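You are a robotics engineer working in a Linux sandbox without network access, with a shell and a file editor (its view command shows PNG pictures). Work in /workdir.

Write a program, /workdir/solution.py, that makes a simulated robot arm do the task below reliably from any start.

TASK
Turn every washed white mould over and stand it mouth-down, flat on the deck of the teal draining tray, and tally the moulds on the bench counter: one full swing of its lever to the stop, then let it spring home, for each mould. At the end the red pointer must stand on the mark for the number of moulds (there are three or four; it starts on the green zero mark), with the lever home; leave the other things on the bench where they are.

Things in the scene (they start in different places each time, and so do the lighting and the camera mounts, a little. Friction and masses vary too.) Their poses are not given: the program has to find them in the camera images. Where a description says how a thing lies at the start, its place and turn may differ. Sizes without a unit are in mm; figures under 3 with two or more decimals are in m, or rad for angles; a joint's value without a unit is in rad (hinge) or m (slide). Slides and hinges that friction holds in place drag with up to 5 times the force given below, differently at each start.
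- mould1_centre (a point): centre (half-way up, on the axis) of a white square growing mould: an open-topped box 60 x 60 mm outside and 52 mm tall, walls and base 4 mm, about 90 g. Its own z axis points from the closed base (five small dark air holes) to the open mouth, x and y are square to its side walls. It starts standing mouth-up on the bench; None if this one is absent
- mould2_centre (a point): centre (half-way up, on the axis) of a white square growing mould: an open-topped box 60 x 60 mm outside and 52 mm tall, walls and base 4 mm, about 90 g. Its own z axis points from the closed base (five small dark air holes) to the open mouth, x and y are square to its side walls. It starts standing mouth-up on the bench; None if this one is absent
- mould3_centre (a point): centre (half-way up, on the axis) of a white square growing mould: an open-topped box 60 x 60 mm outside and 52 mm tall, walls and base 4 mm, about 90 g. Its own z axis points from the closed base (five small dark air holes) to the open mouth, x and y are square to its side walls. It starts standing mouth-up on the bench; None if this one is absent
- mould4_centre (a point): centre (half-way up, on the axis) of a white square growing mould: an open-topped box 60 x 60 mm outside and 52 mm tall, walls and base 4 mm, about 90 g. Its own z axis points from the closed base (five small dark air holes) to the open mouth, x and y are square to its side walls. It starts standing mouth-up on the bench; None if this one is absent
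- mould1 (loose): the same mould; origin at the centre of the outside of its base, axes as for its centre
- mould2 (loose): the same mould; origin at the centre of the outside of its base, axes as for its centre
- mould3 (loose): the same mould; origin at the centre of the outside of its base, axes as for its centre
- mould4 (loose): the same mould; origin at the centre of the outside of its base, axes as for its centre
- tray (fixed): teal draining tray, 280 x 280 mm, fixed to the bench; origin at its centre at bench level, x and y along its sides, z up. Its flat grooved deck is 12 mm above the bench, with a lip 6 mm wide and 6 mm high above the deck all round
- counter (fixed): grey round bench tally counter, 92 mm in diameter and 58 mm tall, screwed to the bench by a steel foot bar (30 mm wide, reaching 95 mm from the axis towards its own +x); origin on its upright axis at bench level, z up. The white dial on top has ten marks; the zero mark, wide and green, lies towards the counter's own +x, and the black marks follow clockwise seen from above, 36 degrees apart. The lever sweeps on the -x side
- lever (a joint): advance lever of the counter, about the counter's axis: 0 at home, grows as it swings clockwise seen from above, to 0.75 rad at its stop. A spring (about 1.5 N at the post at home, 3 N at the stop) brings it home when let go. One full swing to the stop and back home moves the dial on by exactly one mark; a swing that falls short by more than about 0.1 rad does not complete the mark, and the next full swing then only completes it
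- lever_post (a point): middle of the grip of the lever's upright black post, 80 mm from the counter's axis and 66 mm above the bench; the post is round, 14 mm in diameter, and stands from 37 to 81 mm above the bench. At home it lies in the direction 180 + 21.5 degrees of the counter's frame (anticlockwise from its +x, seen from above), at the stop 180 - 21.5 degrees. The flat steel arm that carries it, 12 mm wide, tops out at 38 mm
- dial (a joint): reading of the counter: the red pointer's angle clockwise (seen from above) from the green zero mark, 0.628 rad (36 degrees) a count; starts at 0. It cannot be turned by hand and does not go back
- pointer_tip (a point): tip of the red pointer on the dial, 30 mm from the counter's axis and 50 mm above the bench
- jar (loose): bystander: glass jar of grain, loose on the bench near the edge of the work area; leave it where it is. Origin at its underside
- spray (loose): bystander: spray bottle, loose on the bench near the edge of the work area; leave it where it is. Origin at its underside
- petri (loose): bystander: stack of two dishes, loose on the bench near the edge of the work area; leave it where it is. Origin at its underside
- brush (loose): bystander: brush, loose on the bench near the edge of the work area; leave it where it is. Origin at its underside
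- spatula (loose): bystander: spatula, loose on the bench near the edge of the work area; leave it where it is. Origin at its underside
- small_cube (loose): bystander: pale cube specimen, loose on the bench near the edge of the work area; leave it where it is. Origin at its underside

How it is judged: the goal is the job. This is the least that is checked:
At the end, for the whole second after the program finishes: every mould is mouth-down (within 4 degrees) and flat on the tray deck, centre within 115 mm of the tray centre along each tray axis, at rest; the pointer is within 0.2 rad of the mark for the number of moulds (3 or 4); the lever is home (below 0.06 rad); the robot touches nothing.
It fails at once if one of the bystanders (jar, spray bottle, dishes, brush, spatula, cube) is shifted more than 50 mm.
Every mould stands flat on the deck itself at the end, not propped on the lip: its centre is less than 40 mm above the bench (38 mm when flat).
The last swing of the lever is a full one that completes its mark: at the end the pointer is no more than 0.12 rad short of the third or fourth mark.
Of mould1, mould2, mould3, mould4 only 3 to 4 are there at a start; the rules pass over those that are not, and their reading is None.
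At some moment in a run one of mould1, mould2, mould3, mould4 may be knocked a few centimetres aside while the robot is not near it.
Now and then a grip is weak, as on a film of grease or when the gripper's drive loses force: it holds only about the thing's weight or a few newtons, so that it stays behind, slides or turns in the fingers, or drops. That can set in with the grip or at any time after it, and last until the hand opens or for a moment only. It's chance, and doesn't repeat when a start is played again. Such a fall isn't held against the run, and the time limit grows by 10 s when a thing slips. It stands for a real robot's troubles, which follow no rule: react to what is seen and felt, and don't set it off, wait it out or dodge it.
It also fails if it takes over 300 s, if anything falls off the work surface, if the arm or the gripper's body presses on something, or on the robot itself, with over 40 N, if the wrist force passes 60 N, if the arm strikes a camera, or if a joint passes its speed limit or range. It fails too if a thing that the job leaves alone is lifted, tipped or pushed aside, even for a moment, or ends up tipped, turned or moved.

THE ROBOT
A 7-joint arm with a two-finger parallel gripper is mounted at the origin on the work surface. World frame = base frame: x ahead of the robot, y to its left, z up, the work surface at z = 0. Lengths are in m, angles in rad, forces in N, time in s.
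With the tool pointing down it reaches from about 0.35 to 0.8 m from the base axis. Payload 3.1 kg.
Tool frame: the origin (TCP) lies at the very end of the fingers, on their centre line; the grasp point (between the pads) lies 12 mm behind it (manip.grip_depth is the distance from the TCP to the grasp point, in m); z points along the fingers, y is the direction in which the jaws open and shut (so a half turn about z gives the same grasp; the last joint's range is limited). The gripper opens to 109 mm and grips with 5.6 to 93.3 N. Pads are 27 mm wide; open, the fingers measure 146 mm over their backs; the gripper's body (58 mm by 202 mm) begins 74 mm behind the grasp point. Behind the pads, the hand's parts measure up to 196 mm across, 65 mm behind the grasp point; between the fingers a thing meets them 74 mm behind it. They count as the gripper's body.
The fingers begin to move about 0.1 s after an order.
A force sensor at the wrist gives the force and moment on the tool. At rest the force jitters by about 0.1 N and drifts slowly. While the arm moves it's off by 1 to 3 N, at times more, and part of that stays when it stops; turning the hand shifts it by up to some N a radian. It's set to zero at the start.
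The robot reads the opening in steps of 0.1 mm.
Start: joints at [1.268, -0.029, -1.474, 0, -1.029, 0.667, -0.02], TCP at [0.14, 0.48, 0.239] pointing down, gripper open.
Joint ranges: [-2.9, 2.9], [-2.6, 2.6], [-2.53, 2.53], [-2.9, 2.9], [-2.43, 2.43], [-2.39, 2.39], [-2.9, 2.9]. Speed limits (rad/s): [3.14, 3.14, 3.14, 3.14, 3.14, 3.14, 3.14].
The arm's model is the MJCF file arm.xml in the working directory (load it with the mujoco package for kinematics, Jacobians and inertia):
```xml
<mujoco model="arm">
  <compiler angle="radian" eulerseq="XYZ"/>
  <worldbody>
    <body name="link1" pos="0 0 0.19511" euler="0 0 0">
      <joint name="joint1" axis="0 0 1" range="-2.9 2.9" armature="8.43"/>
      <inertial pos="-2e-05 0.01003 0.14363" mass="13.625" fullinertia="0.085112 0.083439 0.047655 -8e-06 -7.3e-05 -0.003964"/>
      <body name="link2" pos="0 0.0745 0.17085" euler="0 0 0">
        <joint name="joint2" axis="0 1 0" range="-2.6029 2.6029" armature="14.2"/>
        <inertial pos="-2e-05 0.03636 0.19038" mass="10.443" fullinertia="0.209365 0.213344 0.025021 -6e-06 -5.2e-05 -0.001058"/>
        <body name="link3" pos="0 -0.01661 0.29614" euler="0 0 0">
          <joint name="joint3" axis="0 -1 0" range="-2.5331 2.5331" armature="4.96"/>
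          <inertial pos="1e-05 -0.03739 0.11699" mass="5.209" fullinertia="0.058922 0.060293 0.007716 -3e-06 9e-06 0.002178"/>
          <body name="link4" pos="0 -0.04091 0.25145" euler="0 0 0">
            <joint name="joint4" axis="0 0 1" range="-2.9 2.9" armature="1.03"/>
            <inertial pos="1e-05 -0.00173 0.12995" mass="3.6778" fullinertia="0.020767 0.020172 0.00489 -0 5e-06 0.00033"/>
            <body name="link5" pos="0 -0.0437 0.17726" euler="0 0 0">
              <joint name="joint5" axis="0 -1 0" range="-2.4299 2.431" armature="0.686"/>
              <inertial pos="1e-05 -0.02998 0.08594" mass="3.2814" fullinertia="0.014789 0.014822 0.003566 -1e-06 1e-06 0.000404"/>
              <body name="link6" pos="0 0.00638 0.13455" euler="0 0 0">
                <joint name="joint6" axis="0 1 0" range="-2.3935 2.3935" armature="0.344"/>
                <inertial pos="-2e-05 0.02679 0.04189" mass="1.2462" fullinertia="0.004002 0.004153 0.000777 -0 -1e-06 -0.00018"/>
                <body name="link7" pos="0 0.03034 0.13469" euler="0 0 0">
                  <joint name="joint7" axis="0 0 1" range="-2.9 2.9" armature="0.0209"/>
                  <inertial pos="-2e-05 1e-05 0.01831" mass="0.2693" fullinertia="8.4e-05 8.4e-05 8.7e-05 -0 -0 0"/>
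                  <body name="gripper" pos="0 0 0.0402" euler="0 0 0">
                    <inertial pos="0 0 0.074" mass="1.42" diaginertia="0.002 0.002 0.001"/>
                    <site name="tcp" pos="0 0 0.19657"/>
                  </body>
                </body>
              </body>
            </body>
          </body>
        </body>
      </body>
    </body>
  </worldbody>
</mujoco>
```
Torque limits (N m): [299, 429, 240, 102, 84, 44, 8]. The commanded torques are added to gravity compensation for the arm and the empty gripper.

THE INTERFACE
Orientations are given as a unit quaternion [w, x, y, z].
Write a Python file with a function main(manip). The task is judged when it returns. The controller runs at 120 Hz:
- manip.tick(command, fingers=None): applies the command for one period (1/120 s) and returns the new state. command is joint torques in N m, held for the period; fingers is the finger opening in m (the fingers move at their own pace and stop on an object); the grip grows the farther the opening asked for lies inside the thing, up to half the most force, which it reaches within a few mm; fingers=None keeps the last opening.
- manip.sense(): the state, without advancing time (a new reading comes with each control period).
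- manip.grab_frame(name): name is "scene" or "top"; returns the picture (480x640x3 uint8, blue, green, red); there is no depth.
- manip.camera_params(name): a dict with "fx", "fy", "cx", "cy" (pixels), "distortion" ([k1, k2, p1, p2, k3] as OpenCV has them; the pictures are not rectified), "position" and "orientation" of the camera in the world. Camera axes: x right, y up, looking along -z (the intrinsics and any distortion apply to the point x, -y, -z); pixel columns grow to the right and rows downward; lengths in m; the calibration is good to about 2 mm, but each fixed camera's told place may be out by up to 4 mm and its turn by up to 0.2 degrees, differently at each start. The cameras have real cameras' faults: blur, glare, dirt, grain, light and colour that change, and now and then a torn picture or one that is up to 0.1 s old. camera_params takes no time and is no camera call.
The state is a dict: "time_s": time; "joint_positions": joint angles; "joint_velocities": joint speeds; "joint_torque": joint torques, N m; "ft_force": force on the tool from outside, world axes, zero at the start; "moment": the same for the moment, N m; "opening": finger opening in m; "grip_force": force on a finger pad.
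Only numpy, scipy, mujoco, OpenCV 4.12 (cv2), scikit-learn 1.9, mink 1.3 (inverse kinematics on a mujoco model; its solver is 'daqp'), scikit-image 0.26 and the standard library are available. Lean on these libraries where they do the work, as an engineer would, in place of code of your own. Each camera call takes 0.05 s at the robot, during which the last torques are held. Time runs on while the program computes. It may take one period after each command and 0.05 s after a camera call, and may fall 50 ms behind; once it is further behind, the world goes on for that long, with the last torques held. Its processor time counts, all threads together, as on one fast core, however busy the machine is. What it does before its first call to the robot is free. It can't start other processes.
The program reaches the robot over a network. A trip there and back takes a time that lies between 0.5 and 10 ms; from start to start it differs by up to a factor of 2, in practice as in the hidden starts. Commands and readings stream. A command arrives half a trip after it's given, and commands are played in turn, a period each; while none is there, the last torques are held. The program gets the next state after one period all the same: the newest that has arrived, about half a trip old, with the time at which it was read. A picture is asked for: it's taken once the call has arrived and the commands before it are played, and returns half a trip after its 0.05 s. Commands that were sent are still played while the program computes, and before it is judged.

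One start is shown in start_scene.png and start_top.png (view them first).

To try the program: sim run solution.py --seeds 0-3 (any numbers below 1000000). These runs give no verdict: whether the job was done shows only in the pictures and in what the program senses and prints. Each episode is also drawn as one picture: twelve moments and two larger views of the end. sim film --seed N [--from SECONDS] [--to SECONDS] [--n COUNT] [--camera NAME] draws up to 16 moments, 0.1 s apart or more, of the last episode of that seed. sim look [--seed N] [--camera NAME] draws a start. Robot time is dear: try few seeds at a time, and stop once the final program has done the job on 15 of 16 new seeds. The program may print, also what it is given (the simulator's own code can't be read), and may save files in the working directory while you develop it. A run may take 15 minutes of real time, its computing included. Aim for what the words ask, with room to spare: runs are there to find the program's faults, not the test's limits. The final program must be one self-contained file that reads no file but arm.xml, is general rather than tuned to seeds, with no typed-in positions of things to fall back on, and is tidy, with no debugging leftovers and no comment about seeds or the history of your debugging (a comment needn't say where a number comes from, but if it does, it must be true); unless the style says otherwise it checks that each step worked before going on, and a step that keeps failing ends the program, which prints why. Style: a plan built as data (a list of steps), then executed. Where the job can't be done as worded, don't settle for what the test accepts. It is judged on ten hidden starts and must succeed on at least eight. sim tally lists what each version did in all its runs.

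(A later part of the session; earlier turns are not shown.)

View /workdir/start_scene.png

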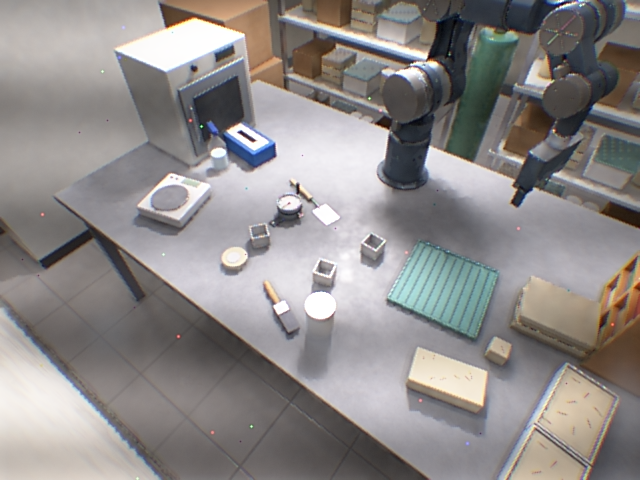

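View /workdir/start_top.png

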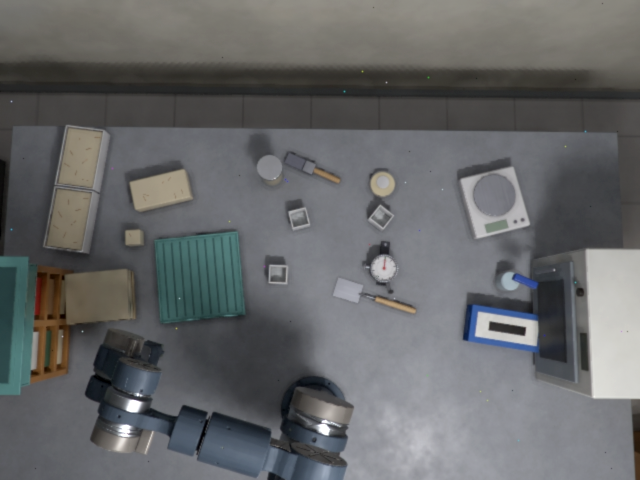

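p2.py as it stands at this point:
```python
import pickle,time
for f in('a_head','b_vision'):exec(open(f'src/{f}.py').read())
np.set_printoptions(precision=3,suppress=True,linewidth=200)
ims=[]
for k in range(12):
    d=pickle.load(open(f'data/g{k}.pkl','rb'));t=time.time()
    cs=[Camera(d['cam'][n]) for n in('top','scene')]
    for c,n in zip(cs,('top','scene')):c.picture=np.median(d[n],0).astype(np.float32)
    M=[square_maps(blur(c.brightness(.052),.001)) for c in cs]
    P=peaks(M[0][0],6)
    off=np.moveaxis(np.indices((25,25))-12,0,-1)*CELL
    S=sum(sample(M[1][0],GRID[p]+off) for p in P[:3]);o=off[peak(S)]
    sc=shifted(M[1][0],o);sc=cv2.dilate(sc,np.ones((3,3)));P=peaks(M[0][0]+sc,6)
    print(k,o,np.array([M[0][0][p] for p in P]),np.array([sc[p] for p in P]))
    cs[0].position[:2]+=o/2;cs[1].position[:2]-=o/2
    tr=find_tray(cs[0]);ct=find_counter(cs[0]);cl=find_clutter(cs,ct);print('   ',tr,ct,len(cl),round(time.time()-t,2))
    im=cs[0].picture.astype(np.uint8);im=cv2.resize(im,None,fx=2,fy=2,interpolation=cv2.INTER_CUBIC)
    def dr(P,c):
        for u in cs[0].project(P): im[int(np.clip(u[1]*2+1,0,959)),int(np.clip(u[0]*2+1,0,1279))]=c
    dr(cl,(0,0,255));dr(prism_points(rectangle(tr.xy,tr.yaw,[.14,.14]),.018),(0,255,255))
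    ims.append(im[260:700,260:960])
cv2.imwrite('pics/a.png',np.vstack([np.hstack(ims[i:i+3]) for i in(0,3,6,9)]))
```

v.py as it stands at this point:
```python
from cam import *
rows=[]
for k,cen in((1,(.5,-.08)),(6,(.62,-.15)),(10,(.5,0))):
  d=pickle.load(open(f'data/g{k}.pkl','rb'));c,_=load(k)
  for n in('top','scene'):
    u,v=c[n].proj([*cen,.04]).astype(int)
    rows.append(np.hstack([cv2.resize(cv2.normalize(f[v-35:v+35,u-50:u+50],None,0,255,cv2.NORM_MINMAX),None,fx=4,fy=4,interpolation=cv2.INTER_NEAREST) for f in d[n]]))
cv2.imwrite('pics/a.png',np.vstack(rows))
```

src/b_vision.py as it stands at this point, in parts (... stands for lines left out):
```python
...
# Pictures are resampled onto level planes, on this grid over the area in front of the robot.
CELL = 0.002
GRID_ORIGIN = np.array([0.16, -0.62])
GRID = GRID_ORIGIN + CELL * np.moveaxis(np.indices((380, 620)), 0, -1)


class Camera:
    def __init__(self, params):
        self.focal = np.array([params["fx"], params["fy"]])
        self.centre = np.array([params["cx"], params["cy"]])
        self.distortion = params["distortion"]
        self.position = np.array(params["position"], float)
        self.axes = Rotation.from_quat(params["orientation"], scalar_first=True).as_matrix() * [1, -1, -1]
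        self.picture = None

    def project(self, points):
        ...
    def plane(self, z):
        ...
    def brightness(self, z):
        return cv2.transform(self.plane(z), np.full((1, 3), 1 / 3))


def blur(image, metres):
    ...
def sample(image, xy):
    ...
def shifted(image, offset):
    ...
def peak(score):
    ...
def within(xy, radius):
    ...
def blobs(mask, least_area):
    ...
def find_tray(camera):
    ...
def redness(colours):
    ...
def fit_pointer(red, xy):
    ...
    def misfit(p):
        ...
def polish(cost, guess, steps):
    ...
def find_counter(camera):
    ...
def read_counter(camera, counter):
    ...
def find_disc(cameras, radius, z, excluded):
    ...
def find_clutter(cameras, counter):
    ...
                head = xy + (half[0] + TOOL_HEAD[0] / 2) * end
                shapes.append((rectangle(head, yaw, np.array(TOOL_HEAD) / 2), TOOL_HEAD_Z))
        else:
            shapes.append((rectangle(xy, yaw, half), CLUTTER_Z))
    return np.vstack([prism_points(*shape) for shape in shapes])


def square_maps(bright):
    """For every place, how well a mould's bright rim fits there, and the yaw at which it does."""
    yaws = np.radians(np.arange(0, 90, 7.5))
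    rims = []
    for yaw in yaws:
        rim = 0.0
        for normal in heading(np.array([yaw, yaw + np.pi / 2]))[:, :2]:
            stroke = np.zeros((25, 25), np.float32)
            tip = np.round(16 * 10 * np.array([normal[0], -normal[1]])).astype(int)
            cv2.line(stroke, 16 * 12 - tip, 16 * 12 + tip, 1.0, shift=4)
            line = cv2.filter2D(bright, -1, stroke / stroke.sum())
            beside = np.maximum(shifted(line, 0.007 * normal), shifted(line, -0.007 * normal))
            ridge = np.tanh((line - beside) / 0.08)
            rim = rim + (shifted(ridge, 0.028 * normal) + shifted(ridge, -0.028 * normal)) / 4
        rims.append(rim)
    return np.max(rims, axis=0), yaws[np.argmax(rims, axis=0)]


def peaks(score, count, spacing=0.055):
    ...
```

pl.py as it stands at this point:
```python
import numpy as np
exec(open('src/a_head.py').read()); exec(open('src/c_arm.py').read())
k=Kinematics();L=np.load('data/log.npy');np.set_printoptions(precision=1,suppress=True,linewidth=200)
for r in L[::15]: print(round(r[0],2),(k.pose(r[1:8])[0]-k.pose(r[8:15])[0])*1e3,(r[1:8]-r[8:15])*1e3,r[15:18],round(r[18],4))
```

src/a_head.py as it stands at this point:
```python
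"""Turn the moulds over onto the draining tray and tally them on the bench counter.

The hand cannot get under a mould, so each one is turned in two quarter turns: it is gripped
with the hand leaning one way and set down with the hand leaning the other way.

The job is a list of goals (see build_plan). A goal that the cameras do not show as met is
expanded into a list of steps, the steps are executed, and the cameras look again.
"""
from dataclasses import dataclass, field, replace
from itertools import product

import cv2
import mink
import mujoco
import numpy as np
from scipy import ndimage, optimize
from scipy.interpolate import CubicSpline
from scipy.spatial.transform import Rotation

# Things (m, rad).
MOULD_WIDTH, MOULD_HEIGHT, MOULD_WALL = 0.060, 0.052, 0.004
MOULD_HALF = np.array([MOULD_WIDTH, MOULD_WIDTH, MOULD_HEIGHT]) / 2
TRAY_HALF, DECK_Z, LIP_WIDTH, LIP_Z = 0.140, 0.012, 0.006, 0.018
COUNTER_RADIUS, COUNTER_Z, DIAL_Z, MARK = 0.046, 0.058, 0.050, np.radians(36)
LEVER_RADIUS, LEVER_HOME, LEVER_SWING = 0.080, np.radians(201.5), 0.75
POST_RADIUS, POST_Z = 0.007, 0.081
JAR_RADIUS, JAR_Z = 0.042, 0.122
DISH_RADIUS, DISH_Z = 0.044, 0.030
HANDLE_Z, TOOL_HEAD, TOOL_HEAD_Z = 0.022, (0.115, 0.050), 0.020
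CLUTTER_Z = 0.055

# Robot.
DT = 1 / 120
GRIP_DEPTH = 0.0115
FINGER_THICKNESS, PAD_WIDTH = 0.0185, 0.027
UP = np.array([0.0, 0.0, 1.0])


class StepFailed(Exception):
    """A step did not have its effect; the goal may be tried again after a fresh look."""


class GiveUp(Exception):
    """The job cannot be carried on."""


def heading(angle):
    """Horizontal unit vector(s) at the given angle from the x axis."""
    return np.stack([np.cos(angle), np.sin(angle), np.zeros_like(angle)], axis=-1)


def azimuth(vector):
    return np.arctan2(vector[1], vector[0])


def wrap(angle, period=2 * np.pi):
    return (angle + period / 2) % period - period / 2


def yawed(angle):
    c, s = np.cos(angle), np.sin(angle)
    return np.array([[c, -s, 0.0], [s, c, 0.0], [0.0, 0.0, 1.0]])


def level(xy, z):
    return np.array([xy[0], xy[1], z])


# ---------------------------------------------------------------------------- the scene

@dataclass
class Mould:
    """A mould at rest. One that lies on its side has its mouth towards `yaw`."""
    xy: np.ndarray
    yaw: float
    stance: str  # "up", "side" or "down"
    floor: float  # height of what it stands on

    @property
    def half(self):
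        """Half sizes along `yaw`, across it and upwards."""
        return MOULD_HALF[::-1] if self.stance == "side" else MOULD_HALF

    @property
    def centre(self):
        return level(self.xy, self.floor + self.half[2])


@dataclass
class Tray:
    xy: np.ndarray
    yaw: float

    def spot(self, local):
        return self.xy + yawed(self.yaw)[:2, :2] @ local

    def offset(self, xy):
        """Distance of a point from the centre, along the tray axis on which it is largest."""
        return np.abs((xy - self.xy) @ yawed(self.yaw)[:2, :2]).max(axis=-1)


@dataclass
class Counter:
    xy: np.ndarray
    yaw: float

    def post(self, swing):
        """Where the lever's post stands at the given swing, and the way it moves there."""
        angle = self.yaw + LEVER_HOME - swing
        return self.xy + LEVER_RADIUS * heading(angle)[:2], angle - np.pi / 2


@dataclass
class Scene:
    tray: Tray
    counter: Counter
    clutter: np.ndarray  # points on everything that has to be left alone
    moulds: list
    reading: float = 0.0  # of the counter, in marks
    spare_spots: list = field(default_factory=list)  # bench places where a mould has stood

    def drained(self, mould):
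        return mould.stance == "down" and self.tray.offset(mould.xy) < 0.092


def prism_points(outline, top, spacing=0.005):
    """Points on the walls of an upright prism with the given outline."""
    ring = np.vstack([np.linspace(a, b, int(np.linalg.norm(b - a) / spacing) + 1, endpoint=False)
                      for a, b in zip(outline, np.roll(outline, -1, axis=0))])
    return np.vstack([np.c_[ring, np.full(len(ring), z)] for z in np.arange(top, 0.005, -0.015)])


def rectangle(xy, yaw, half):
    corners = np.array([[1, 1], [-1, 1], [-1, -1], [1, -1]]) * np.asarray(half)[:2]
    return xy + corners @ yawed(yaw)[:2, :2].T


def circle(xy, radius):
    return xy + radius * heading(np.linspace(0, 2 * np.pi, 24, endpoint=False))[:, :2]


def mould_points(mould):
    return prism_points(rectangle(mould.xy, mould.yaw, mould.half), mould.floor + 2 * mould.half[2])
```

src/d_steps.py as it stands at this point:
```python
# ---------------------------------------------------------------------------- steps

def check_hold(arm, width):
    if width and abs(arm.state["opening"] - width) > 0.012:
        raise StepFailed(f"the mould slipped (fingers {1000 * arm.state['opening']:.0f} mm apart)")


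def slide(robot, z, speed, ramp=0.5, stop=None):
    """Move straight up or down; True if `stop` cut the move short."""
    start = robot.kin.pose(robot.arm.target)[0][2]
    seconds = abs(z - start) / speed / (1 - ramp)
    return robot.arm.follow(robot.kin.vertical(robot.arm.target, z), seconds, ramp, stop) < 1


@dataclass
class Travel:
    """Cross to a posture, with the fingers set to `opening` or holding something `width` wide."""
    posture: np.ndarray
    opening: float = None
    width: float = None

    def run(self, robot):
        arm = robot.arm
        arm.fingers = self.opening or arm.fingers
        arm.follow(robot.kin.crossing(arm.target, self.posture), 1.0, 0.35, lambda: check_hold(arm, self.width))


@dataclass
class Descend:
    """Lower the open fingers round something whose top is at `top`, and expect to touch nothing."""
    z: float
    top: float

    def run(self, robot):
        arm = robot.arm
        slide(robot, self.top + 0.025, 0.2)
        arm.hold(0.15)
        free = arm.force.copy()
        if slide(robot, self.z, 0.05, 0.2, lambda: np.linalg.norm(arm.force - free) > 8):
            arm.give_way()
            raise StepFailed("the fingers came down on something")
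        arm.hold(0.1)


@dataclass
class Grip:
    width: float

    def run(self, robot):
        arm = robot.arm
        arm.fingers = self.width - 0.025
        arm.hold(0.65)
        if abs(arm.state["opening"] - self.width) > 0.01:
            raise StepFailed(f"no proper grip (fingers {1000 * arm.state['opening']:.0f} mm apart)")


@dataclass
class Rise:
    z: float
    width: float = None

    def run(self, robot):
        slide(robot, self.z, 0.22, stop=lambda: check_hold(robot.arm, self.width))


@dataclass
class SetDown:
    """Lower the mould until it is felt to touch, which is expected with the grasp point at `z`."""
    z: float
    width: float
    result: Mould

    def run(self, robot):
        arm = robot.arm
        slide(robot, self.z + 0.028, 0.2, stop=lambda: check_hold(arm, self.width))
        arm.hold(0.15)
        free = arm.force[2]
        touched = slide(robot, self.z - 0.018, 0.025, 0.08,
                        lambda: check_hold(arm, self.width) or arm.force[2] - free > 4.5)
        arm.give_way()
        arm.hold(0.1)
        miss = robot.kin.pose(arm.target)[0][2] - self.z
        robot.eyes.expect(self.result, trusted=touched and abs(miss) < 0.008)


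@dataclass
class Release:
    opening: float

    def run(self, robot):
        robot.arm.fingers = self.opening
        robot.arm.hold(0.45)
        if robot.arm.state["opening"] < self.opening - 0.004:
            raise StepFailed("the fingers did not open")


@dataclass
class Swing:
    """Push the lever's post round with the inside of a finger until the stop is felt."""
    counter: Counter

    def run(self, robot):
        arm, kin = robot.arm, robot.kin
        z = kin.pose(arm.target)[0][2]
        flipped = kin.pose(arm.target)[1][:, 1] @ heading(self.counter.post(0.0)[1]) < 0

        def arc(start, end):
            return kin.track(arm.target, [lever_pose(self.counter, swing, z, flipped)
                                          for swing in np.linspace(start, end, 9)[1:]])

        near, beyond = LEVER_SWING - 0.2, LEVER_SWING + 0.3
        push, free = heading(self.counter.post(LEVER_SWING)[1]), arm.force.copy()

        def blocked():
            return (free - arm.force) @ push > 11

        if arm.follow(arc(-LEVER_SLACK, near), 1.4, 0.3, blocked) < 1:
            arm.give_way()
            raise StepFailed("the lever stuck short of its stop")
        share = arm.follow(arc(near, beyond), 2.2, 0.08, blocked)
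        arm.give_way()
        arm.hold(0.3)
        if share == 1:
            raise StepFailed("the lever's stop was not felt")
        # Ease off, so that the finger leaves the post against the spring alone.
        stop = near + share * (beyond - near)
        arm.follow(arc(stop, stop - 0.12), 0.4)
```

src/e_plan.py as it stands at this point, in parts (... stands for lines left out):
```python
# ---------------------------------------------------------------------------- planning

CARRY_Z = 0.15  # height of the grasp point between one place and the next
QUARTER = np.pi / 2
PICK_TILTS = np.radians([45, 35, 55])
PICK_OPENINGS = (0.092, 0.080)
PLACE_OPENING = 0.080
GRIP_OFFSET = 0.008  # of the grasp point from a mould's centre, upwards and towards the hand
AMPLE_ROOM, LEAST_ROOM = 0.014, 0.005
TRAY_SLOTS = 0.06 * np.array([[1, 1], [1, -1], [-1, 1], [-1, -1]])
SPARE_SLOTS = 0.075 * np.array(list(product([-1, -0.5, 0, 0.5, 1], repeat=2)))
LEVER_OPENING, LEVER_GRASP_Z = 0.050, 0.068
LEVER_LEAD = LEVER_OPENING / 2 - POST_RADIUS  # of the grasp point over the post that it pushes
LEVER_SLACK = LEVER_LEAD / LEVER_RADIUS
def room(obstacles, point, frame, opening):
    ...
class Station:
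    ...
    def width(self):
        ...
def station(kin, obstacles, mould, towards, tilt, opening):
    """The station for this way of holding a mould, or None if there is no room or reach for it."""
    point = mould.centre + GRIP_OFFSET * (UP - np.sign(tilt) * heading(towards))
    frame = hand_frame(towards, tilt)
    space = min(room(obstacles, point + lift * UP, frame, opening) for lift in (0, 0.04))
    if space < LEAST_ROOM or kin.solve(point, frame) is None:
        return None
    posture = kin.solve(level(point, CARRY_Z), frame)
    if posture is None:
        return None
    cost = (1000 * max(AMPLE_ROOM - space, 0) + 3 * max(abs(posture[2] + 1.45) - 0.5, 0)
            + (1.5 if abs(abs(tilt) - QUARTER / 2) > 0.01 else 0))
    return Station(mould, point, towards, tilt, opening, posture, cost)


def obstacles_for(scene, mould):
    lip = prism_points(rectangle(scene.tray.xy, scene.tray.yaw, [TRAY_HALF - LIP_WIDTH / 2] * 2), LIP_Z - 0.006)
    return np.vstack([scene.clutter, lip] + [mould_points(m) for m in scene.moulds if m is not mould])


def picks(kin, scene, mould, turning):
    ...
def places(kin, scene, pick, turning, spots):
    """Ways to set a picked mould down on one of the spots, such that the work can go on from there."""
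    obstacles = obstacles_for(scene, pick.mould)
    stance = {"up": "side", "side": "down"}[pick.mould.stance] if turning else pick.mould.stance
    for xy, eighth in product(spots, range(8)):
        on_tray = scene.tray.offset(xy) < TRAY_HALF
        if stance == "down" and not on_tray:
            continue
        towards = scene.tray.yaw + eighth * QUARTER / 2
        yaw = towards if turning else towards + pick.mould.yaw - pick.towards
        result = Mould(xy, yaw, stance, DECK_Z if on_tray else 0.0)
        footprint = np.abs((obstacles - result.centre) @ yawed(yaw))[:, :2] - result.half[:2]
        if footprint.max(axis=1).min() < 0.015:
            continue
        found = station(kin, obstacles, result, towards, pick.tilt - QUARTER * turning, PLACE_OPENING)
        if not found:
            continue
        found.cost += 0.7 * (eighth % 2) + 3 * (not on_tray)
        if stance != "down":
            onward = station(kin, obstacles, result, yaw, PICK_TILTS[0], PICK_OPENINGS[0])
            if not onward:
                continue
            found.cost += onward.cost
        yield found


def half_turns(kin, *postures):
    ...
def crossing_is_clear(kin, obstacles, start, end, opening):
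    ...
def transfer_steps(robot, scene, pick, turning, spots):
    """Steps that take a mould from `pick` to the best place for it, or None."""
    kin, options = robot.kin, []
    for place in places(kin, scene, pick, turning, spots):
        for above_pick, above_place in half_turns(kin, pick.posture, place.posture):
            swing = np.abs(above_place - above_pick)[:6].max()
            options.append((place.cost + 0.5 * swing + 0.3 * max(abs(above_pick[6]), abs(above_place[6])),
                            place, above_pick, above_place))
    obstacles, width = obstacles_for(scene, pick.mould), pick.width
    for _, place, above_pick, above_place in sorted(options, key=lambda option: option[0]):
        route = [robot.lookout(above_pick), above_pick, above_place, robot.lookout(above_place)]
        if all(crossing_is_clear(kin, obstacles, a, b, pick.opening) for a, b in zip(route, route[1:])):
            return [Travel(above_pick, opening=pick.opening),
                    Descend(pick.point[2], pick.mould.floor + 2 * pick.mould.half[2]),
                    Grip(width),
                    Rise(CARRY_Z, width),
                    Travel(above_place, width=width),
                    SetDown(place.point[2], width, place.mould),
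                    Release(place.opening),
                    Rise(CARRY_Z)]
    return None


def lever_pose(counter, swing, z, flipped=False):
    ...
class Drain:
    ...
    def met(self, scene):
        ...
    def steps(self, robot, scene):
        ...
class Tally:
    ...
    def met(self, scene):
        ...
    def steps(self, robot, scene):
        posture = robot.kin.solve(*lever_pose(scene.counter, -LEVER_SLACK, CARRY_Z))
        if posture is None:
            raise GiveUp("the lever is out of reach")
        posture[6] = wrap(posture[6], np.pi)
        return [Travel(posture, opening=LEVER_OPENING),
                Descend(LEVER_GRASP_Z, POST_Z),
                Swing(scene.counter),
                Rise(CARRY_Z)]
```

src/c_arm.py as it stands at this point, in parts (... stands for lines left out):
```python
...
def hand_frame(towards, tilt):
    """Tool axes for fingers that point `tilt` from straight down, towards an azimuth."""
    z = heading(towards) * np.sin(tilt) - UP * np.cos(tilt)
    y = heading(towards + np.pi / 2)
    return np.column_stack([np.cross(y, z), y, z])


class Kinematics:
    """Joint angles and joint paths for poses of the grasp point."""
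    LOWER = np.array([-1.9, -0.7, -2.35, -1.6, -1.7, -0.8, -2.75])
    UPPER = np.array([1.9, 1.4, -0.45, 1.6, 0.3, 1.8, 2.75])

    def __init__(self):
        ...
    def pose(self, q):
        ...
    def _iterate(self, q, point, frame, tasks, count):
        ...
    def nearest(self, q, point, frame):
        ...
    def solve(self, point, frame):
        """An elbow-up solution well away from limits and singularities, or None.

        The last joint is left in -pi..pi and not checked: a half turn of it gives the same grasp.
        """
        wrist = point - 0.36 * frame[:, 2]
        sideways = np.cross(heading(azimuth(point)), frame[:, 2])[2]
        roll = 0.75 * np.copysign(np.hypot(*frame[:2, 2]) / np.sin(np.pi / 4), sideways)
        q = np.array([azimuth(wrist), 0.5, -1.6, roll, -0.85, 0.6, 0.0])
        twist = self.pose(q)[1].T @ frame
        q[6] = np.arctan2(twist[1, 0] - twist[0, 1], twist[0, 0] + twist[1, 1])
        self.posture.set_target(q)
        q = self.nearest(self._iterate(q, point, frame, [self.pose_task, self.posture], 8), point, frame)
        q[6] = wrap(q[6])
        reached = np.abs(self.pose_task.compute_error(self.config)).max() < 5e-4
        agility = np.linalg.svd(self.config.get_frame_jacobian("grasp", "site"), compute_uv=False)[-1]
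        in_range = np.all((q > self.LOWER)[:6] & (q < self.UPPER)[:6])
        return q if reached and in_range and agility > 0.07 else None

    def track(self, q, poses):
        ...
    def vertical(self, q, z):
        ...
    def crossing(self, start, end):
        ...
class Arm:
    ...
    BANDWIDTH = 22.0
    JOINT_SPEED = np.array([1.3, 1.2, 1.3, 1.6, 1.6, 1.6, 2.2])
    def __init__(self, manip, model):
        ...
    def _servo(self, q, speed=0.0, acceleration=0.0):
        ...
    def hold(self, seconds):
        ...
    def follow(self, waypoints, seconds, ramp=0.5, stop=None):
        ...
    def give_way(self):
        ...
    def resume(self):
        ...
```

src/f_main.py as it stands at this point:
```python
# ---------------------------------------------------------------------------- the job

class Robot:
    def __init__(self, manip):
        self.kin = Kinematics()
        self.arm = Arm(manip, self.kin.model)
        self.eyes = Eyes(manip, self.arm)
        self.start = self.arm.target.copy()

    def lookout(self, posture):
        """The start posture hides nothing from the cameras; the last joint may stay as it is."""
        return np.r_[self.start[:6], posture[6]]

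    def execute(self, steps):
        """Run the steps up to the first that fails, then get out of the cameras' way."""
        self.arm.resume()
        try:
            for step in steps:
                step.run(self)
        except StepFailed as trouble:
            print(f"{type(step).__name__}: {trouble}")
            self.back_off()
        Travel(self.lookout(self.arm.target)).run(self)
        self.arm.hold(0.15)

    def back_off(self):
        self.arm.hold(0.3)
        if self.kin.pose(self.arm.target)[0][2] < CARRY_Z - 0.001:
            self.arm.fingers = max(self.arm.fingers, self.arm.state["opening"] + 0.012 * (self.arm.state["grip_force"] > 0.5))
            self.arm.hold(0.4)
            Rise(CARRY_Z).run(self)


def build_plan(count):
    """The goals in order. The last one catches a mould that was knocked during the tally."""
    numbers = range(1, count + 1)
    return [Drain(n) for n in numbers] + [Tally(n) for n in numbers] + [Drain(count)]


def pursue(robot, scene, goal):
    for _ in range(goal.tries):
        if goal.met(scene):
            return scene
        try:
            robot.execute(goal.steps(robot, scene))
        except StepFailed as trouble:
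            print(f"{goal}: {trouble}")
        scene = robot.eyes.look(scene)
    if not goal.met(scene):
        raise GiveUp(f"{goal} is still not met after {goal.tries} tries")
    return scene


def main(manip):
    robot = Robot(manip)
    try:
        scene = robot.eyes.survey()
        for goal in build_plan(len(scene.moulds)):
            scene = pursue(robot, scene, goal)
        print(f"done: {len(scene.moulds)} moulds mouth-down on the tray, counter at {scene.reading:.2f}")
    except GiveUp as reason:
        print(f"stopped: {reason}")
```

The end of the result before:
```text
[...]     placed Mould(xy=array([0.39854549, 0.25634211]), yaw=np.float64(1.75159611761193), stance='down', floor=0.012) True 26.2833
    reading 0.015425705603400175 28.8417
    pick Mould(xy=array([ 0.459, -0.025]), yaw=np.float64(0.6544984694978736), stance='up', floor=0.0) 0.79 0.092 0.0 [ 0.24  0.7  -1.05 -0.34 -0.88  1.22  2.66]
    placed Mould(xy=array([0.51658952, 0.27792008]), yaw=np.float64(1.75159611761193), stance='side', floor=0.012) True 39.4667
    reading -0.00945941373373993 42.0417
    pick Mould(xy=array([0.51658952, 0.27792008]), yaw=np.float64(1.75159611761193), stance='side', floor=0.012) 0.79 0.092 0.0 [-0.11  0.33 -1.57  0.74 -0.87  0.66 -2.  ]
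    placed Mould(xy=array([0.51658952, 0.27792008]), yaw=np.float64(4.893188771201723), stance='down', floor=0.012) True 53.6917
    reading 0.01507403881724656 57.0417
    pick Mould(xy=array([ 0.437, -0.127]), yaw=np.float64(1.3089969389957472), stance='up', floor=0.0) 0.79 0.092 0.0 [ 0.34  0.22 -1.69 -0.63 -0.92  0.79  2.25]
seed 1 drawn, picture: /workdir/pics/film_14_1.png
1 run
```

```bash
cd /workdir; sim film --seed 1 --from 59 --to 65.6 --n 16
```

View /workdir/pics/film_14_1.png

```text
picture: /workdir/pics/part_0_1.png
```

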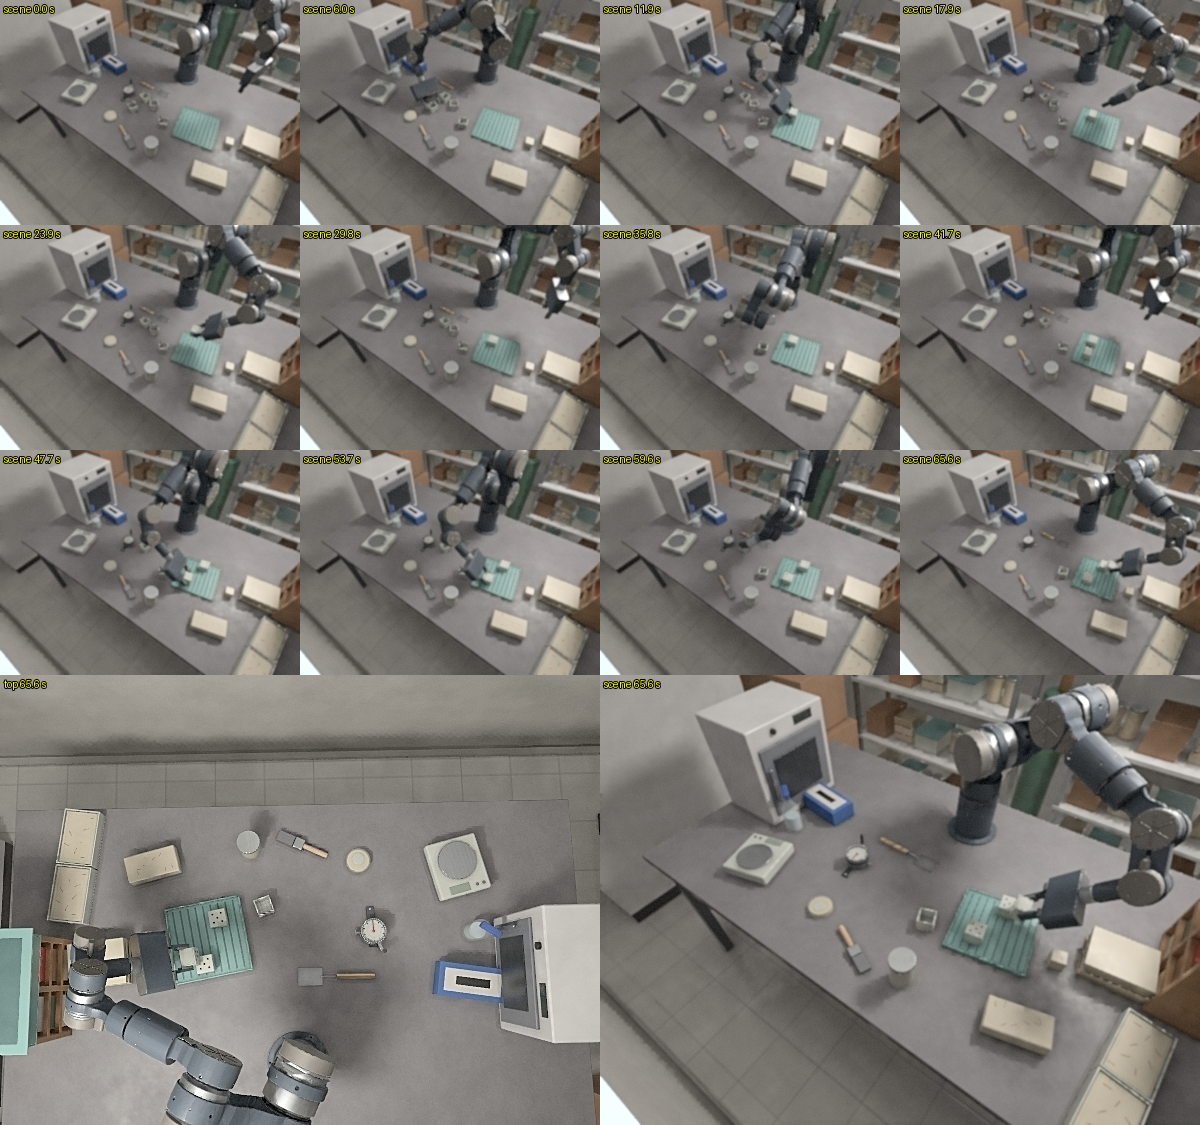

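```bash
cd /workdir; cat > v2.py <<'E'
import pickle,sys
for f in('a_head','b_vision'):exec(open(f'src/{f}.py').read())
rows=[]
for a in sys.argv[1:]:
    k,*idx=map(int,a.split(','));d=pickle.load(open(f'data/r{k}.pkl','rb'));cs=[Camera(p) for p in d['cam'].values()]
    for j,c in enumerate(cs):
        row=[]
        for i in idx:
            r=d['rec'][i];cen=np.mean([m['xy'] for m in d['rec'][-1]['truth'] if m['floor']>0],0);u,v=c.project(level(cen,.04)).astype(int)
            row.append(cv2.resize(r['pics'][j][v-45:v+45,u-50:u+50],None,fx=4,fy=4,interpolation=cv2.INTER_CUBIC))
        rows.append(np.hstack(row))
cv2.imwrite('pics/a.png',np.vstack(rows))
E
python v2.py 0,1,2,3,4
```

View /workdir/pics/a.png

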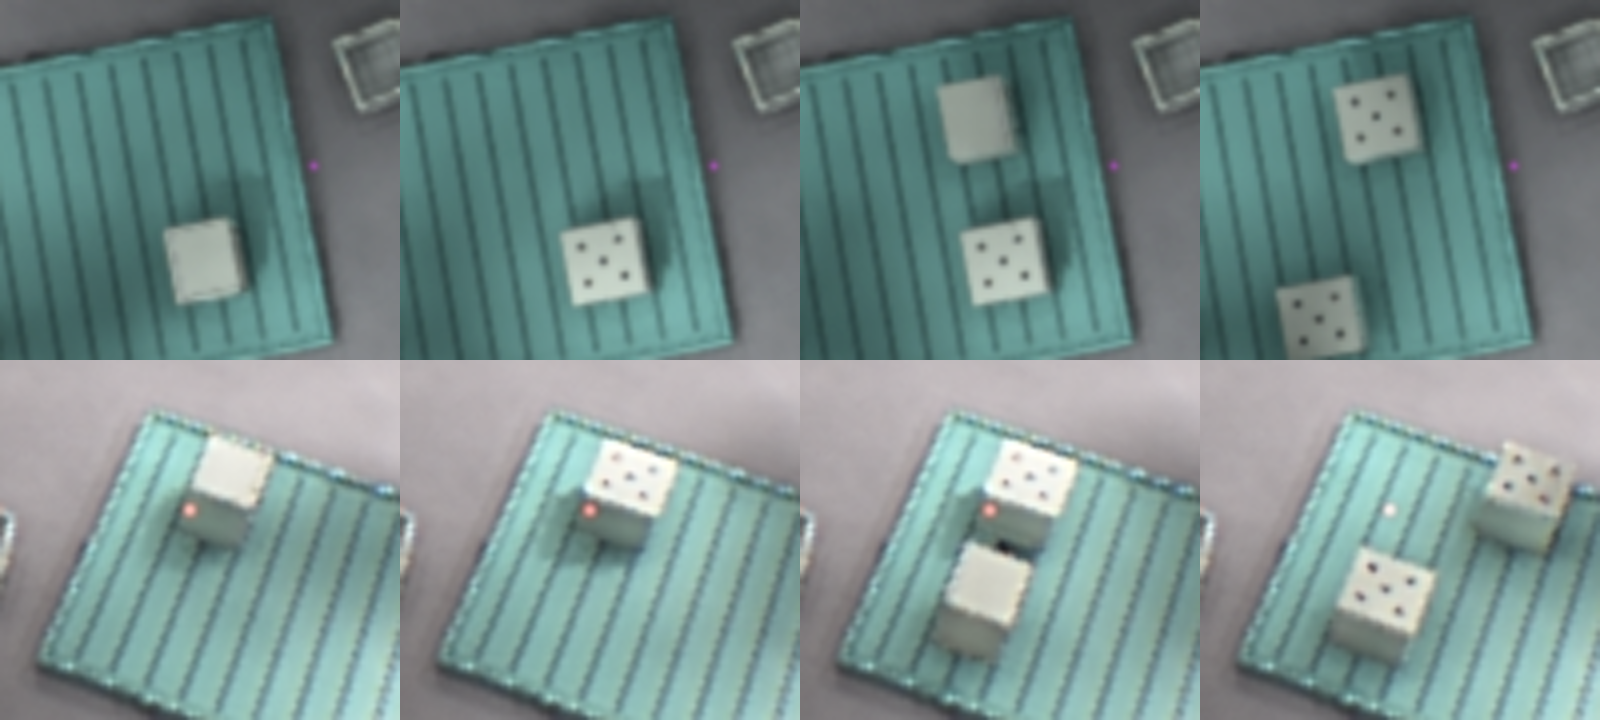

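```bash
cd /workdir; python - <<'E'
s=open('src/b_vision.py').read()
a=s.index("def square_maps")
s=s[:a]+'''def square_maps(camera, z):
    """For every place, how well a mould's rim and how well a closed face of one fit there.

    Returns (scores, yaws), each of them a pair of maps: the rim's first, then the face's.
    """
    bright = blur(camera.brightness(z), 0.001)
    yaws = np.radians(np.arange(0, 90, 10))
    scores = np.zeros((len(yaws), 2) + bright.shape, np.float32)
    for (rim, face), yaw in zip(scores, yaws):
        for normal in heading(np.array([yaw, yaw + np.pi / 2]))[:, :2]:
            stroke = np.zeros((25, 25), np.float32)
            tip = np.round(16 * 10 * np.array([normal[0], -normal[1]])).astype(int)
            cv2.line(stroke, 16 * 12 - tip, 16 * 12 + tip, 1.0, shift=4)
            line = cv2.filter2D(bright, -1, stroke / stroke.sum())
            beside = np.maximum(shifted(line, 0.007 * normal), shifted(line, -0.007 * normal))
            ridge = np.tanh((line - beside) / 0.08)
            for out in (normal, -normal):
                rim += shifted(ridge, 0.028 * out) / 4
                face += np.tanh((shifted(line, 0.023 * out) - shifted(line, 0.034 * out)) / 0.15) / 4
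    return scores.max(axis=0), yaws[scores.argmax(axis=0)]


def peaks(score, count):
    """The highest places of a map that are a mould's width apart."""
    score, found = score.copy(), []
    for _ in range(count):
        found.append(peak(score))
        score[within(GRID[found[-1]], MOULD_HEIGHT)] = -np.inf
    return found


class Face:
    """A flat face of a mould as one camera sees it; the measures are 1 for clear, 0 for absent."""
    SIDES = np.array([[1, 0], [0, 1], [-1, 0], [0, -1]])
    ALONG = np.linspace(-0.7, 0.7, 9)[:, None, None] * np.roll(SIDES, -1, axis=0)
    HOLES = 0.014 * np.array([[0, 0], [1, 1], [1, -1], [-1, 1], [-1, -1]])

    def __init__(self, camera, centre, axes, half):
        self.camera, self.centre, self.axes, self.half = camera, centre, axes, half

    def shade(self, local):
        return self.camera.shade(self.centre + local @ self.axes)

    def bands(self, *insets):
        """Mean brightness along each of the four sides, at the given distances inside the edge."""
        local = (self.SIDES + self.ALONG) * self.half - np.reshape(insets, (-1, 1, 1, 1)) * self.SIDES
        return self.shade(local).mean(axis=1)

    def edge(self):
        inside, outside = self.bands(0.002, -0.002)
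        return np.tanh((inside - outside) / 0.2).mean()

    def rim(self):
        inside, wall, outside = self.bands(0.007, MOULD_WALL / 2, -0.003)
        return np.tanh((wall - inside) / 0.2).mean() / 2 + np.tanh((wall - outside) / 0.2).mean() / 2

    def hollow(self):
        inside, wall = self.bands(0.011, MOULD_WALL / 2)
        return np.tanh((wall - inside) / 0.15).mean()

    def holes(self):
        shades = self.shade(self.HOLES + 0.007 * np.vstack([[0, 0], self.SIDES])[:, None])
        return np.tanh((shades[1:].mean(axis=0) - shades[0]) / 0.1).mean()


def top_face(camera, mould):
    return Face(camera, mould.centre + mould.half[2] * UP, yawed(mould.yaw).T[:2], mould.half[:2])


def fit_mould(cameras, mould):
    """The mould moved to where its top face suits the pictures best, and how well it does."""
    def posed(p):
        return replace(mould, xy=p[:2], yaw=p[2])

    def misfit(p):
        faces = [top_face(camera, posed(p)) for camera in cameras]
        if mould.stance == "up":
            return -sum(face.rim() for face in faces)
        return -sum(face.edge() + (face.holes() if mould.stance == "down" else 0) for face in faces)

    best, cost = polish(misfit, np.r_[mould.xy, mould.yaw], [0.003, 0.003, 0.08])
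    return posed(best), -cost / len(cameras)


def mouth_evidence(camera, mould):
    """Support for a lying mould's mouth being towards its yaw, from the walls that face the camera."""
    evidence = 0.0
    for side in (0, 2):
        normal = heading(mould.yaw + side * np.pi / 2)
        sight = camera.position - mould.centre
        facing = normal @ sight / np.linalg.norm(sight)
        if facing > 0.1:
            centre, axes = mould.centre + mould.half[0] * normal, np.array([np.cross(UP, normal), UP])
            faces = [Face(camera, centre + nudge @ axes, axes, MOULD_HALF[:2])
                     for nudge in 0.002 * np.vstack([[0, 0], Face.SIDES])]
            mouth, base = max(f.hollow() for f in faces), max(f.holes() for f in faces)
            evidence += min(facing / 0.3, 1) * (mouth - base if side == 0 else base - max(mouth, 0))
    return evidence


def identify(cameras, rough, is_open, expected):
    """Stance and exact pose of the mould at a rough pose. `expected` only tips a close decision."""
    if is_open:
        return fit_mould(cameras, replace(rough, stance="up"))[0]
    down = fit_mould(cameras, replace(rough, stance="down"))[0]
    if np.mean([top_face(camera, down).holes() for camera in cameras]) > 0.45:
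        return down
    options = []
    for axis in (0, np.pi / 2):
        lying, fit = fit_mould(cameras, replace(rough, stance="side", yaw=rough.yaw + axis))
        for mould in (lying, replace(lying, yaw=lying.yaw + np.pi)):
            foreseen = any(m.stance == "side" and np.linalg.norm(m.xy - mould.xy) < 0.02
                           and abs(wrap(m.yaw - mould.yaw)) < 0.3 for m in expected)
            options.append((3 * fit + mouth_evidence(cameras[1], mould) + 0.5 * foreseen, mould))
    return max(options, key=lambda option: option[0])[1]


class Eyes:
    """Both cameras, kept in line with each other and with the arm."""

    def __init__(self, manip):
        self.manip = manip
        self.cameras = [Camera(name, manip.camera_params(name)) for name in ("top", "scene")]
        self.count = 0
        self.lookalikes = None  # how much the bench without moulds resembles a closed face
        self.placed = None  # the mould just set down, as the arm knows it
        self.errors = [np.zeros(2)]  # of the cameras against the arm, one for each mould set down

    def snap(self, frames):
        for camera in self.cameras:
            camera.take([self.manip.grab_frame(camera.name) for _ in range(frames)])

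    def survey(self):
        """The first look: count the moulds, which are all mouth-up, and find everything else."""
        self.snap(7)
        top, side = self.cameras
        (rim, face), yaws = square_maps(top, MOULD_HEIGHT)
        places = [p for p in peaks(rim, 4) if rim[p] > 0.65]
        if len(places) < 3:
            raise StepFailed(f"only {len(places)} moulds are to be seen")
        side_rim = square_maps(side, MOULD_HEIGHT)[0][0]
        offsets = CELL * (np.moveaxis(np.indices((25, 25)), 0, -1) - 12)
        apart = offsets[peak(blur(sum(sample(side_rim, GRID[p] + offsets) for p in places), CELL))]
        top.position[:2] += apart / 2
        side.position[:2] -= apart / 2
        moulds = [fit_mould(self.cameras, Mould(GRID[p] + apart / 2, yaws[0][p], "up", 0.0))[0] for p in places]
        for p in places:
            face[within(GRID[p], 0.07)] = 0
        self.lookalikes = np.maximum(cv2.dilate(face, np.ones((11, 11))) - 0.3, 0)
        self.count = len(moulds)
        counter = find_counter(top)
        return Scene(find_tray(top), counter, find_clutter(self.cameras, counter), moulds,
                     spare_spots=[m.xy for m in moulds])

    def look(self, scene):
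        """The scene with the moulds as they stand now and the counter's present reading."""
        self.snap(5)
        (rim, face), yaws = square_maps(self.cameras[0], MOULD_WIDTH)
        score = np.maximum(rim, face - self.lookalikes)
        expected = scene.moulds + ([self.placed] if self.placed else [])
        moulds = []
        for p in peaks(score, self.count):
            if score[p] > 0.5:
                is_open = rim[p[0] - 2:p[0] + 3, p[1] - 2:p[1] + 3].max() > 0.7
                floor = DECK_Z if scene.tray.offset(GRID[p]) < TRAY_HALF else 0.0
                rough = Mould(GRID[p], yaws[0 if is_open else 1][p], "up", floor)
                moulds.append(identify(self.cameras, rough, is_open, expected))
        scene = replace(scene, moulds=moulds, reading=read_counter(self.cameras[0], scene.counter))
        self.recalibrate(scene)
        return scene

    def recalibrate(self, scene):
        """Shift cameras and scene so that moulds are seen where the arm has put them."""
        placed, self.placed = self.placed, None
        for mould in scene.moulds:
            if placed and mould.stance == placed.stance and np.linalg.norm(mould.xy - placed.xy) < 0.01:
                applied = np.median(self.errors, axis=0)
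                self.errors.append(applied + placed.xy - mould.xy)
                shift = np.median(self.errors, axis=0) - applied
                for camera in self.cameras:
                    camera.position[:2] += shift
                for thing in [scene.tray, scene.counter, *scene.moulds]:
                    thing.xy = thing.xy + shift
                scene.clutter[:, :2] += shift
                return


'''
s=s.replace('''    def __init__(self, params):
''','''    CHANNELS = np.array([[0.2, 0.3, 0.5]])  # red sets white off best against teal

    def __init__(self, name, params):
        self.name = name
''').replace('''        self.picture = None
''','''        self.picture = self.grey = None

    def take(self, frames):
        """Merge frames into one picture; the extremes are left out, and a torn frame with them."""
        self.picture = np.sort(frames, axis=0)[1:-1].mean(axis=0, dtype=np.float32)
        self.grey = cv2.transform(np.log(self.picture + 15), self.CHANNELS)
''').replace('''np.full((1, 3), 1 / 3))
''','''self.CHANNELS)

    def shade(self, points):
        """Logarithm of the brightness at points."""
        return ndimage.map_coordinates(self.grey, np.moveaxis(self.project(points), -1, 0)[::-1], order=1)
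''')
open('src/b_vision.py','w').write(s)

s=open('src/a_head.py').read()
s=s.replace('''        return mould.stance == "down" and self.tray.offset(mould.xy) < 0.092''','''        """Mouth-down on the deck, with every corner well clear of the lip."""
        reach = self.tray.offset(rectangle(mould.xy, mould.yaw, mould.half)).max()
        return mould.stance == "down" and reach < TRAY_HALF - LIP_WIDTH - 0.007''')
s=s.replace('''after a fresh look."""
''','''after a fresh look."""

    def __init__(self, reason, recovery=()):
        super().__init__(reason)
        self.recovery = recovery  # steps to run in place of the remaining ones
''')
s=s.replace('''UP = np''','''CARRY_Z = 0.150  # height of the grasp point between one place and the next
GUARD_Z = 0.115  # below it the hand may meet a mould, so it goes slowly and feels its way
QUARTER = np.pi / 2
UP = np''')
open('src/a_head.py','w').write(s)

s=open('src/d_steps.py').read()
a=s.index("def check_hold");b=s.index("@dataclass\nclass Swing")
s=s[:a]+'''def slide(robot, z, speed, ramp=0.5, stop=None):
    """Move straight up or down; True if `stop` cut the move short."""
    seconds = abs(z - robot.height) / speed / (1 - ramp)
    return robot.arm.follow(robot.kin.vertical(robot.arm.target, z), seconds, ramp, stop) < 1


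def feel_down(robot, z, speed, limit):
    """Move down to z unless a force of `limit` is met first; True if it was."""
    arm = robot.arm
    slide(robot, GUARD_Z, 0.2)
    arm.hold(0.15)
    free = arm.force.copy()
    touched = slide(robot, z, speed, 0.1, lambda: np.linalg.norm(arm.force - free) > limit)
    if touched:
        arm.give_way()
    arm.hold(0.1)
    return touched


@dataclass
class Travel:
    """Cross to a posture, setting the fingers to `opening` on the way."""
    posture: np.ndarray
    opening: float = None

    def run(self, robot):
        arm = robot.arm
        arm.fingers = self.opening or arm.fingers
        arm.follow(robot.kin.crossing(arm.target, self.posture), 1.0, 0.35)
        if np.abs(arm.state["joint_positions"] - self.posture).max() > 0.05:
            raise GiveUp("the arm does not follow its path")


@dataclass
class Descend:
    """Lower the open fingers, which should touch nothing."""
    z: float

    def run(self, robot):
        if feel_down(robot, self.z, 0.05, 8):
            raise StepFailed("the fingers came down on something", [Rise()])


@dataclass
class Grip:
    width: float

    def run(self, robot):
        arm = robot.arm
        opening, free = arm.fingers, arm.force.copy()
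        arm.fingers = self.width - 0.025
        for _ in range(round(0.65 / DT)):
            arm.hold(DT)
            if np.linalg.norm(arm.force - free) > 15:
                arm.give_way()
        if abs(arm.state["opening"] - self.width) > 0.01:
            raise StepFailed(f"no proper grip (fingers {1000 * arm.state['opening']:.0f} mm apart)",
                             [Release(opening), Rise()])


class Rise:
    def run(self, robot):
        slide(robot, CARRY_Z, 0.22)


class CheckHold:
    def run(self, robot):
        if robot.arm.state["opening"] < robot.arm.fingers + 0.005:
            raise StepFailed("the mould has slipped out of the fingers")


@dataclass
class SetDown:
    """Lower the mould until it is felt to touch, which is expected with the grasp point at `z`.

    A touch far too high means that the place is taken; the steps `instead` are run then.
    """
    z: float
    result: Mould
    instead: list = None

    def run(self, robot):
        touched = feel_down(robot, self.z - 0.018, 0.035, 6)
        early = robot.height - self.z
        if early > 0.025 and self.instead:
            raise StepFailed(f"touched down {1000 * early:.0f} mm too high", self.instead)
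        if touched and abs(early) < 0.01:
            robot.eyes.placed = self.result


@dataclass
class Release:
    opening: float

    def run(self, robot):
        arm = robot.arm
        arm.fingers = max(self.opening, arm.state["opening"] + 0.015)
        arm.hold(0.45)
        if arm.state["opening"] < self.opening - 0.005:
            arm.hold(1.0)
            if arm.state["opening"] < self.opening - 0.005:
                raise GiveUp("the fingers do not open")


'''+s[b:]
s=s.replace('''"the lever stuck short of its stop")''','''"the lever stuck short of its stop", [Rise()])''').replace('''"the lever's stop was not felt")''','''"the lever's stop was not felt", [Rise()])''').replace("z = kin.pose(arm.target)[0][2]","z = robot.height")
open('src/d_steps.py','w').write(s)

s=open('src/e_plan.py').read()
s=s.replace('''CARRY_Z = 0.15  # height of the grasp point between one place and the next
QUARTER = np.pi / 2
''','').replace("LIP_Z - 0.006","LIP_Z")
a=s.index("            return [Travel(above_pick");b=s.index("    return None\n\n\ndef lever_pose")
s=s[:a]+'''            put_back = [Rise(), CheckHold(), Travel(above_pick),
                        SetDown(pick.point[2], None), Release(pick.opening), Rise()]
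            return [Travel(above_pick, pick.opening), Descend(pick.point[2]), Grip(pick.width),
                    Rise(), CheckHold(), Travel(above_place), CheckHold(),
                    SetDown(place.point[2], place.mould, put_back), Release(place.opening), Rise()]
'''+s[b:]
s=s.replace("obstacles, width = obstacles_for(scene, pick.mould), pick.width","obstacles = obstacles_for(scene, pick.mould)")
a=s.index("        return [Travel(posture, opening=LEVER")
s=s[:a]+"        return [Travel(posture, LEVER_OPENING), Descend(LEVER_GRASP_Z), Swing(scene.counter), Rise()]\n\n\n"
open('src/e_plan.py','w').write(s)

s=open('src/c_arm.py').read()
s=s.replace('''        sideways = np''','''        if abs(wrist[1]) > self.SIDE_REACH:
            return None
        sideways = np''').replace('''1.8, 2.75])
''','''1.8, 2.75])
    SIDE_REACH = 0.64  # keeps the wrist off the tall equipment at either end of the bench
''')
open('src/c_arm.py','w').write(s)

s=open('src/f_main.py').read()
s=s.replace("Eyes(manip, self.arm)","Eyes(manip)")
a=s.index("    def execute");b=s.index("def build_plan")
s=s[:a]+'''    @property
    def height(self):
        return self.kin.pose(self.arm.target)[0][2]

    def execute(self, steps):
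        """Run the steps, or the recovery of one that fails, then get out of the cameras' way."""
        self.arm.resume()
        steps = list(steps)
        while steps:
            step = steps.pop(0)
            try:
                step.run(self)
            except StepFailed as trouble:
                print(f"{type(step).__name__}: {trouble}")
                steps = list(trouble.recovery)
        Travel(self.lookout(self.arm.target)).run(self)
        self.arm.hold(0.15)


'''+s[b:]
s=s.replace('''def main(manip):''','''def survey(robot):
    for _ in range(3):
        try:
            return robot.eyes.survey()
        except StepFailed as trouble:
            print(f"survey: {trouble}")
    raise GiveUp("the scene cannot be made out")


def main(manip):''').replace("scene = robot.eyes.survey()","scene = survey(robot)")
open('src/f_main.py','w').write(s)
E
cat > src/y_log.py <<'E'

import pickle,os,time
REC={'rec':[]}
def fm(m): return f"{m.stance}({m.xy[0]*1e3:.0f},{m.xy[1]*1e3:.0f},{np.degrees(wrap(m.yaw)):.0f}{'T' if m.floor else ''})"
_look,_survey,_main,_exec,_fd,_sw=Eyes.look,Eyes.survey,main,Robot.execute,feel_down,Swing.run
def _rec(s,sc,placed):
    REC['rec'].append(dict(pics=[c.picture.round().astype(np.uint8) for c in s.cameras],pos=[c.position.copy() for c in s.cameras],placed=placed and dict(vars(placed)),truth=[dict(vars(m)) for m in sc.moulds]))
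    pickle.dump(REC['rec'][-1],open(REC['f'],'ab'))
    print(f"t={s.manip.sense()['time_s']:.0f}",*map(fm,sc.moulds),f"r={sc.reading:.2f}",'exp '+fm(placed) if placed else '',np.round(s.errors[-1]*1e3,1) if placed else '',*NOTE); NOTE.clear()
NOTE=[]
def look(s,sc):
    p=s.placed; sc=_look(s,sc); _rec(s,sc,p); return sc
def surv(s):
    sc=_survey(s); _rec(s,sc,None); return sc
Eyes.look,Eyes.survey=look,surv
def feel_down(robot,z,speed,limit):
    t=_fd(robot,z,speed,limit)
    if t: NOTE.append(f"touch{(robot.height-z-.018)*1e3:+.1f}")
    return t
def swing(s,robot):
    _sw(s,robot); p=robot.kin.pose(robot.arm.target)[0][:2]-s.counter.xy
    NOTE.append(f"stop={wrap(s.counter.yaw+LEVER_HOME-azimuth(p))-np.arctan(LEVER_SLACK)+.12:.3f}")
Swing.run=swing
_ts=transfer_steps
def transfer_steps(robot,scene,pick,turning,spots):
    r=_ts(robot,scene,pick,turning,spots)
    NOTE.append(f"[{'turn' if turning else 'MOVE'} {np.degrees(pick.tilt):.0f} o{pick.opening*1e3:.0f} c{pick.cost:.1f} n{len(spots)}{'' if r else ' NONE'}]"); return r
def main(manip):
    k=0
    while True:
        try: os.close(os.open(f'data/s{k}.pkl',os.O_CREAT|os.O_EXCL)); break
        except FileExistsError: k+=1
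    REC['f']=f'data/s{k}.pkl'; print('rec',k)
    pickle.dump({n:manip.camera_params(n) for n in('top','scene')},open(REC['f'],'ab'))
    _main(manip)
E
cat > build.sh <<'E'
cat src/[a-f]_*.py > solution.py; cat solution.py src/y_log.py > dev.py
E
sh build.sh; sim run dev.py --seeds 1
```

```text
seed 1: ran (165.62 s, 8.38 s of it while the program computed)
  peaks (forces smoothed over 0.04 s; joint_speed as a share of its limit): {'wrist_N': 9.51, 'joint_speed': 0.7}
  printed:
    rec 0
    t=1 up(436,-127,77) up(458,-26,38) up(570,-144,72) up(558,119,20) r=0.00  
    SetDown: touched down 66 mm too high
    t=19 up(437,-127,77) up(570,-145,72) up(455,-21,37) up(558,119,21) r=0.02   [turn 45 o92 c0.0 n8] touch+65.9 touch-0.2
    t=36 side(399,259,-80T) up(436,-130,77) up(455,-24,37) up(558,116,21) r=-0.01 exp side(398,256,-80T) [-0.4 -5.8] [turn 45 o92 c0.0 n8] touch-7.5
    t=49 down(352,324,10T) up(436,-130,77) up(455,-24,37) up(558,116,21) r=-0.07 exp down(398,254,100T) [-0.4 -5.8] [turn 45 o92 c0.0 n8] touch+3.2
    SetDown: touched down 66 mm too high
    t=67 down(352,324,9T) up(436,-130,78) up(558,116,21) up(452,-21,35) r=-0.07   [turn 45 o92 c0.0 n8] touch+66.4 touch-1.1
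    t=83 down(353,322,9T) side(515,275,-80T) up(436,-133,78) up(453,-24,35) r=-0.06 exp side(516,275,-80T) [ 1.7 -6. ] [turn 45 o92 c0.0 n8] touch-3.6
    SetDown: touched down 70 mm too high
    t=97 down(352,321,9T) up(436,-133,77) up(512,348,-1T) up(453,-24,35) r=0.02   [turn 45 o92 c0.0 n8] touch+69.5 touch+66.2
    SetDown: touched down 66 mm too high
    t=111 down(353,322,9T) up(512,347,-1T) up(436,-133,77) up(453,-24,36) r=0.02   [turn 45 o92 c0.4 n8] touch+66.1 touch+69.6
    SetDown: touched down 66 mm too high
    t=124 down(353,322,9T) up(512,346,81T) up(437,-133,77) up(453,-24,36) r=0.02   [turn 45 o92 c0.3 n8] touch+66.4 touch+69.9
    SetDown: touched down 65 mm too high
    t=142 down(353,322,9T) up(436,-133,77) up(512,347,81T) up(453,-24,36) r=0.02   [turn 45 o92 c0.0 n8] touch+65.1 touch-0.2
    t=157 down(353,322,9T) up(437,-133,77) side(516,273,-79T) up(453,-24,36) r=0.02 exp side(517,272,-80T) [ 0.7 -7.1] [turn 45 o92 c0.0 n8] touch+0.3
    CheckHold: the mould has slipped out of the fingers
    t=164 down(353,321,9T) up(437,-133,77) side(518,274,-78T) up(453,-24,36) r=0.02   [turn 45 o92 c0.0 n8]
    stopped: Drain(count=2) is still not met after 8 tries
seed 1 drawn, picture: /workdir/pics/film_15_1.png
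1 run
```

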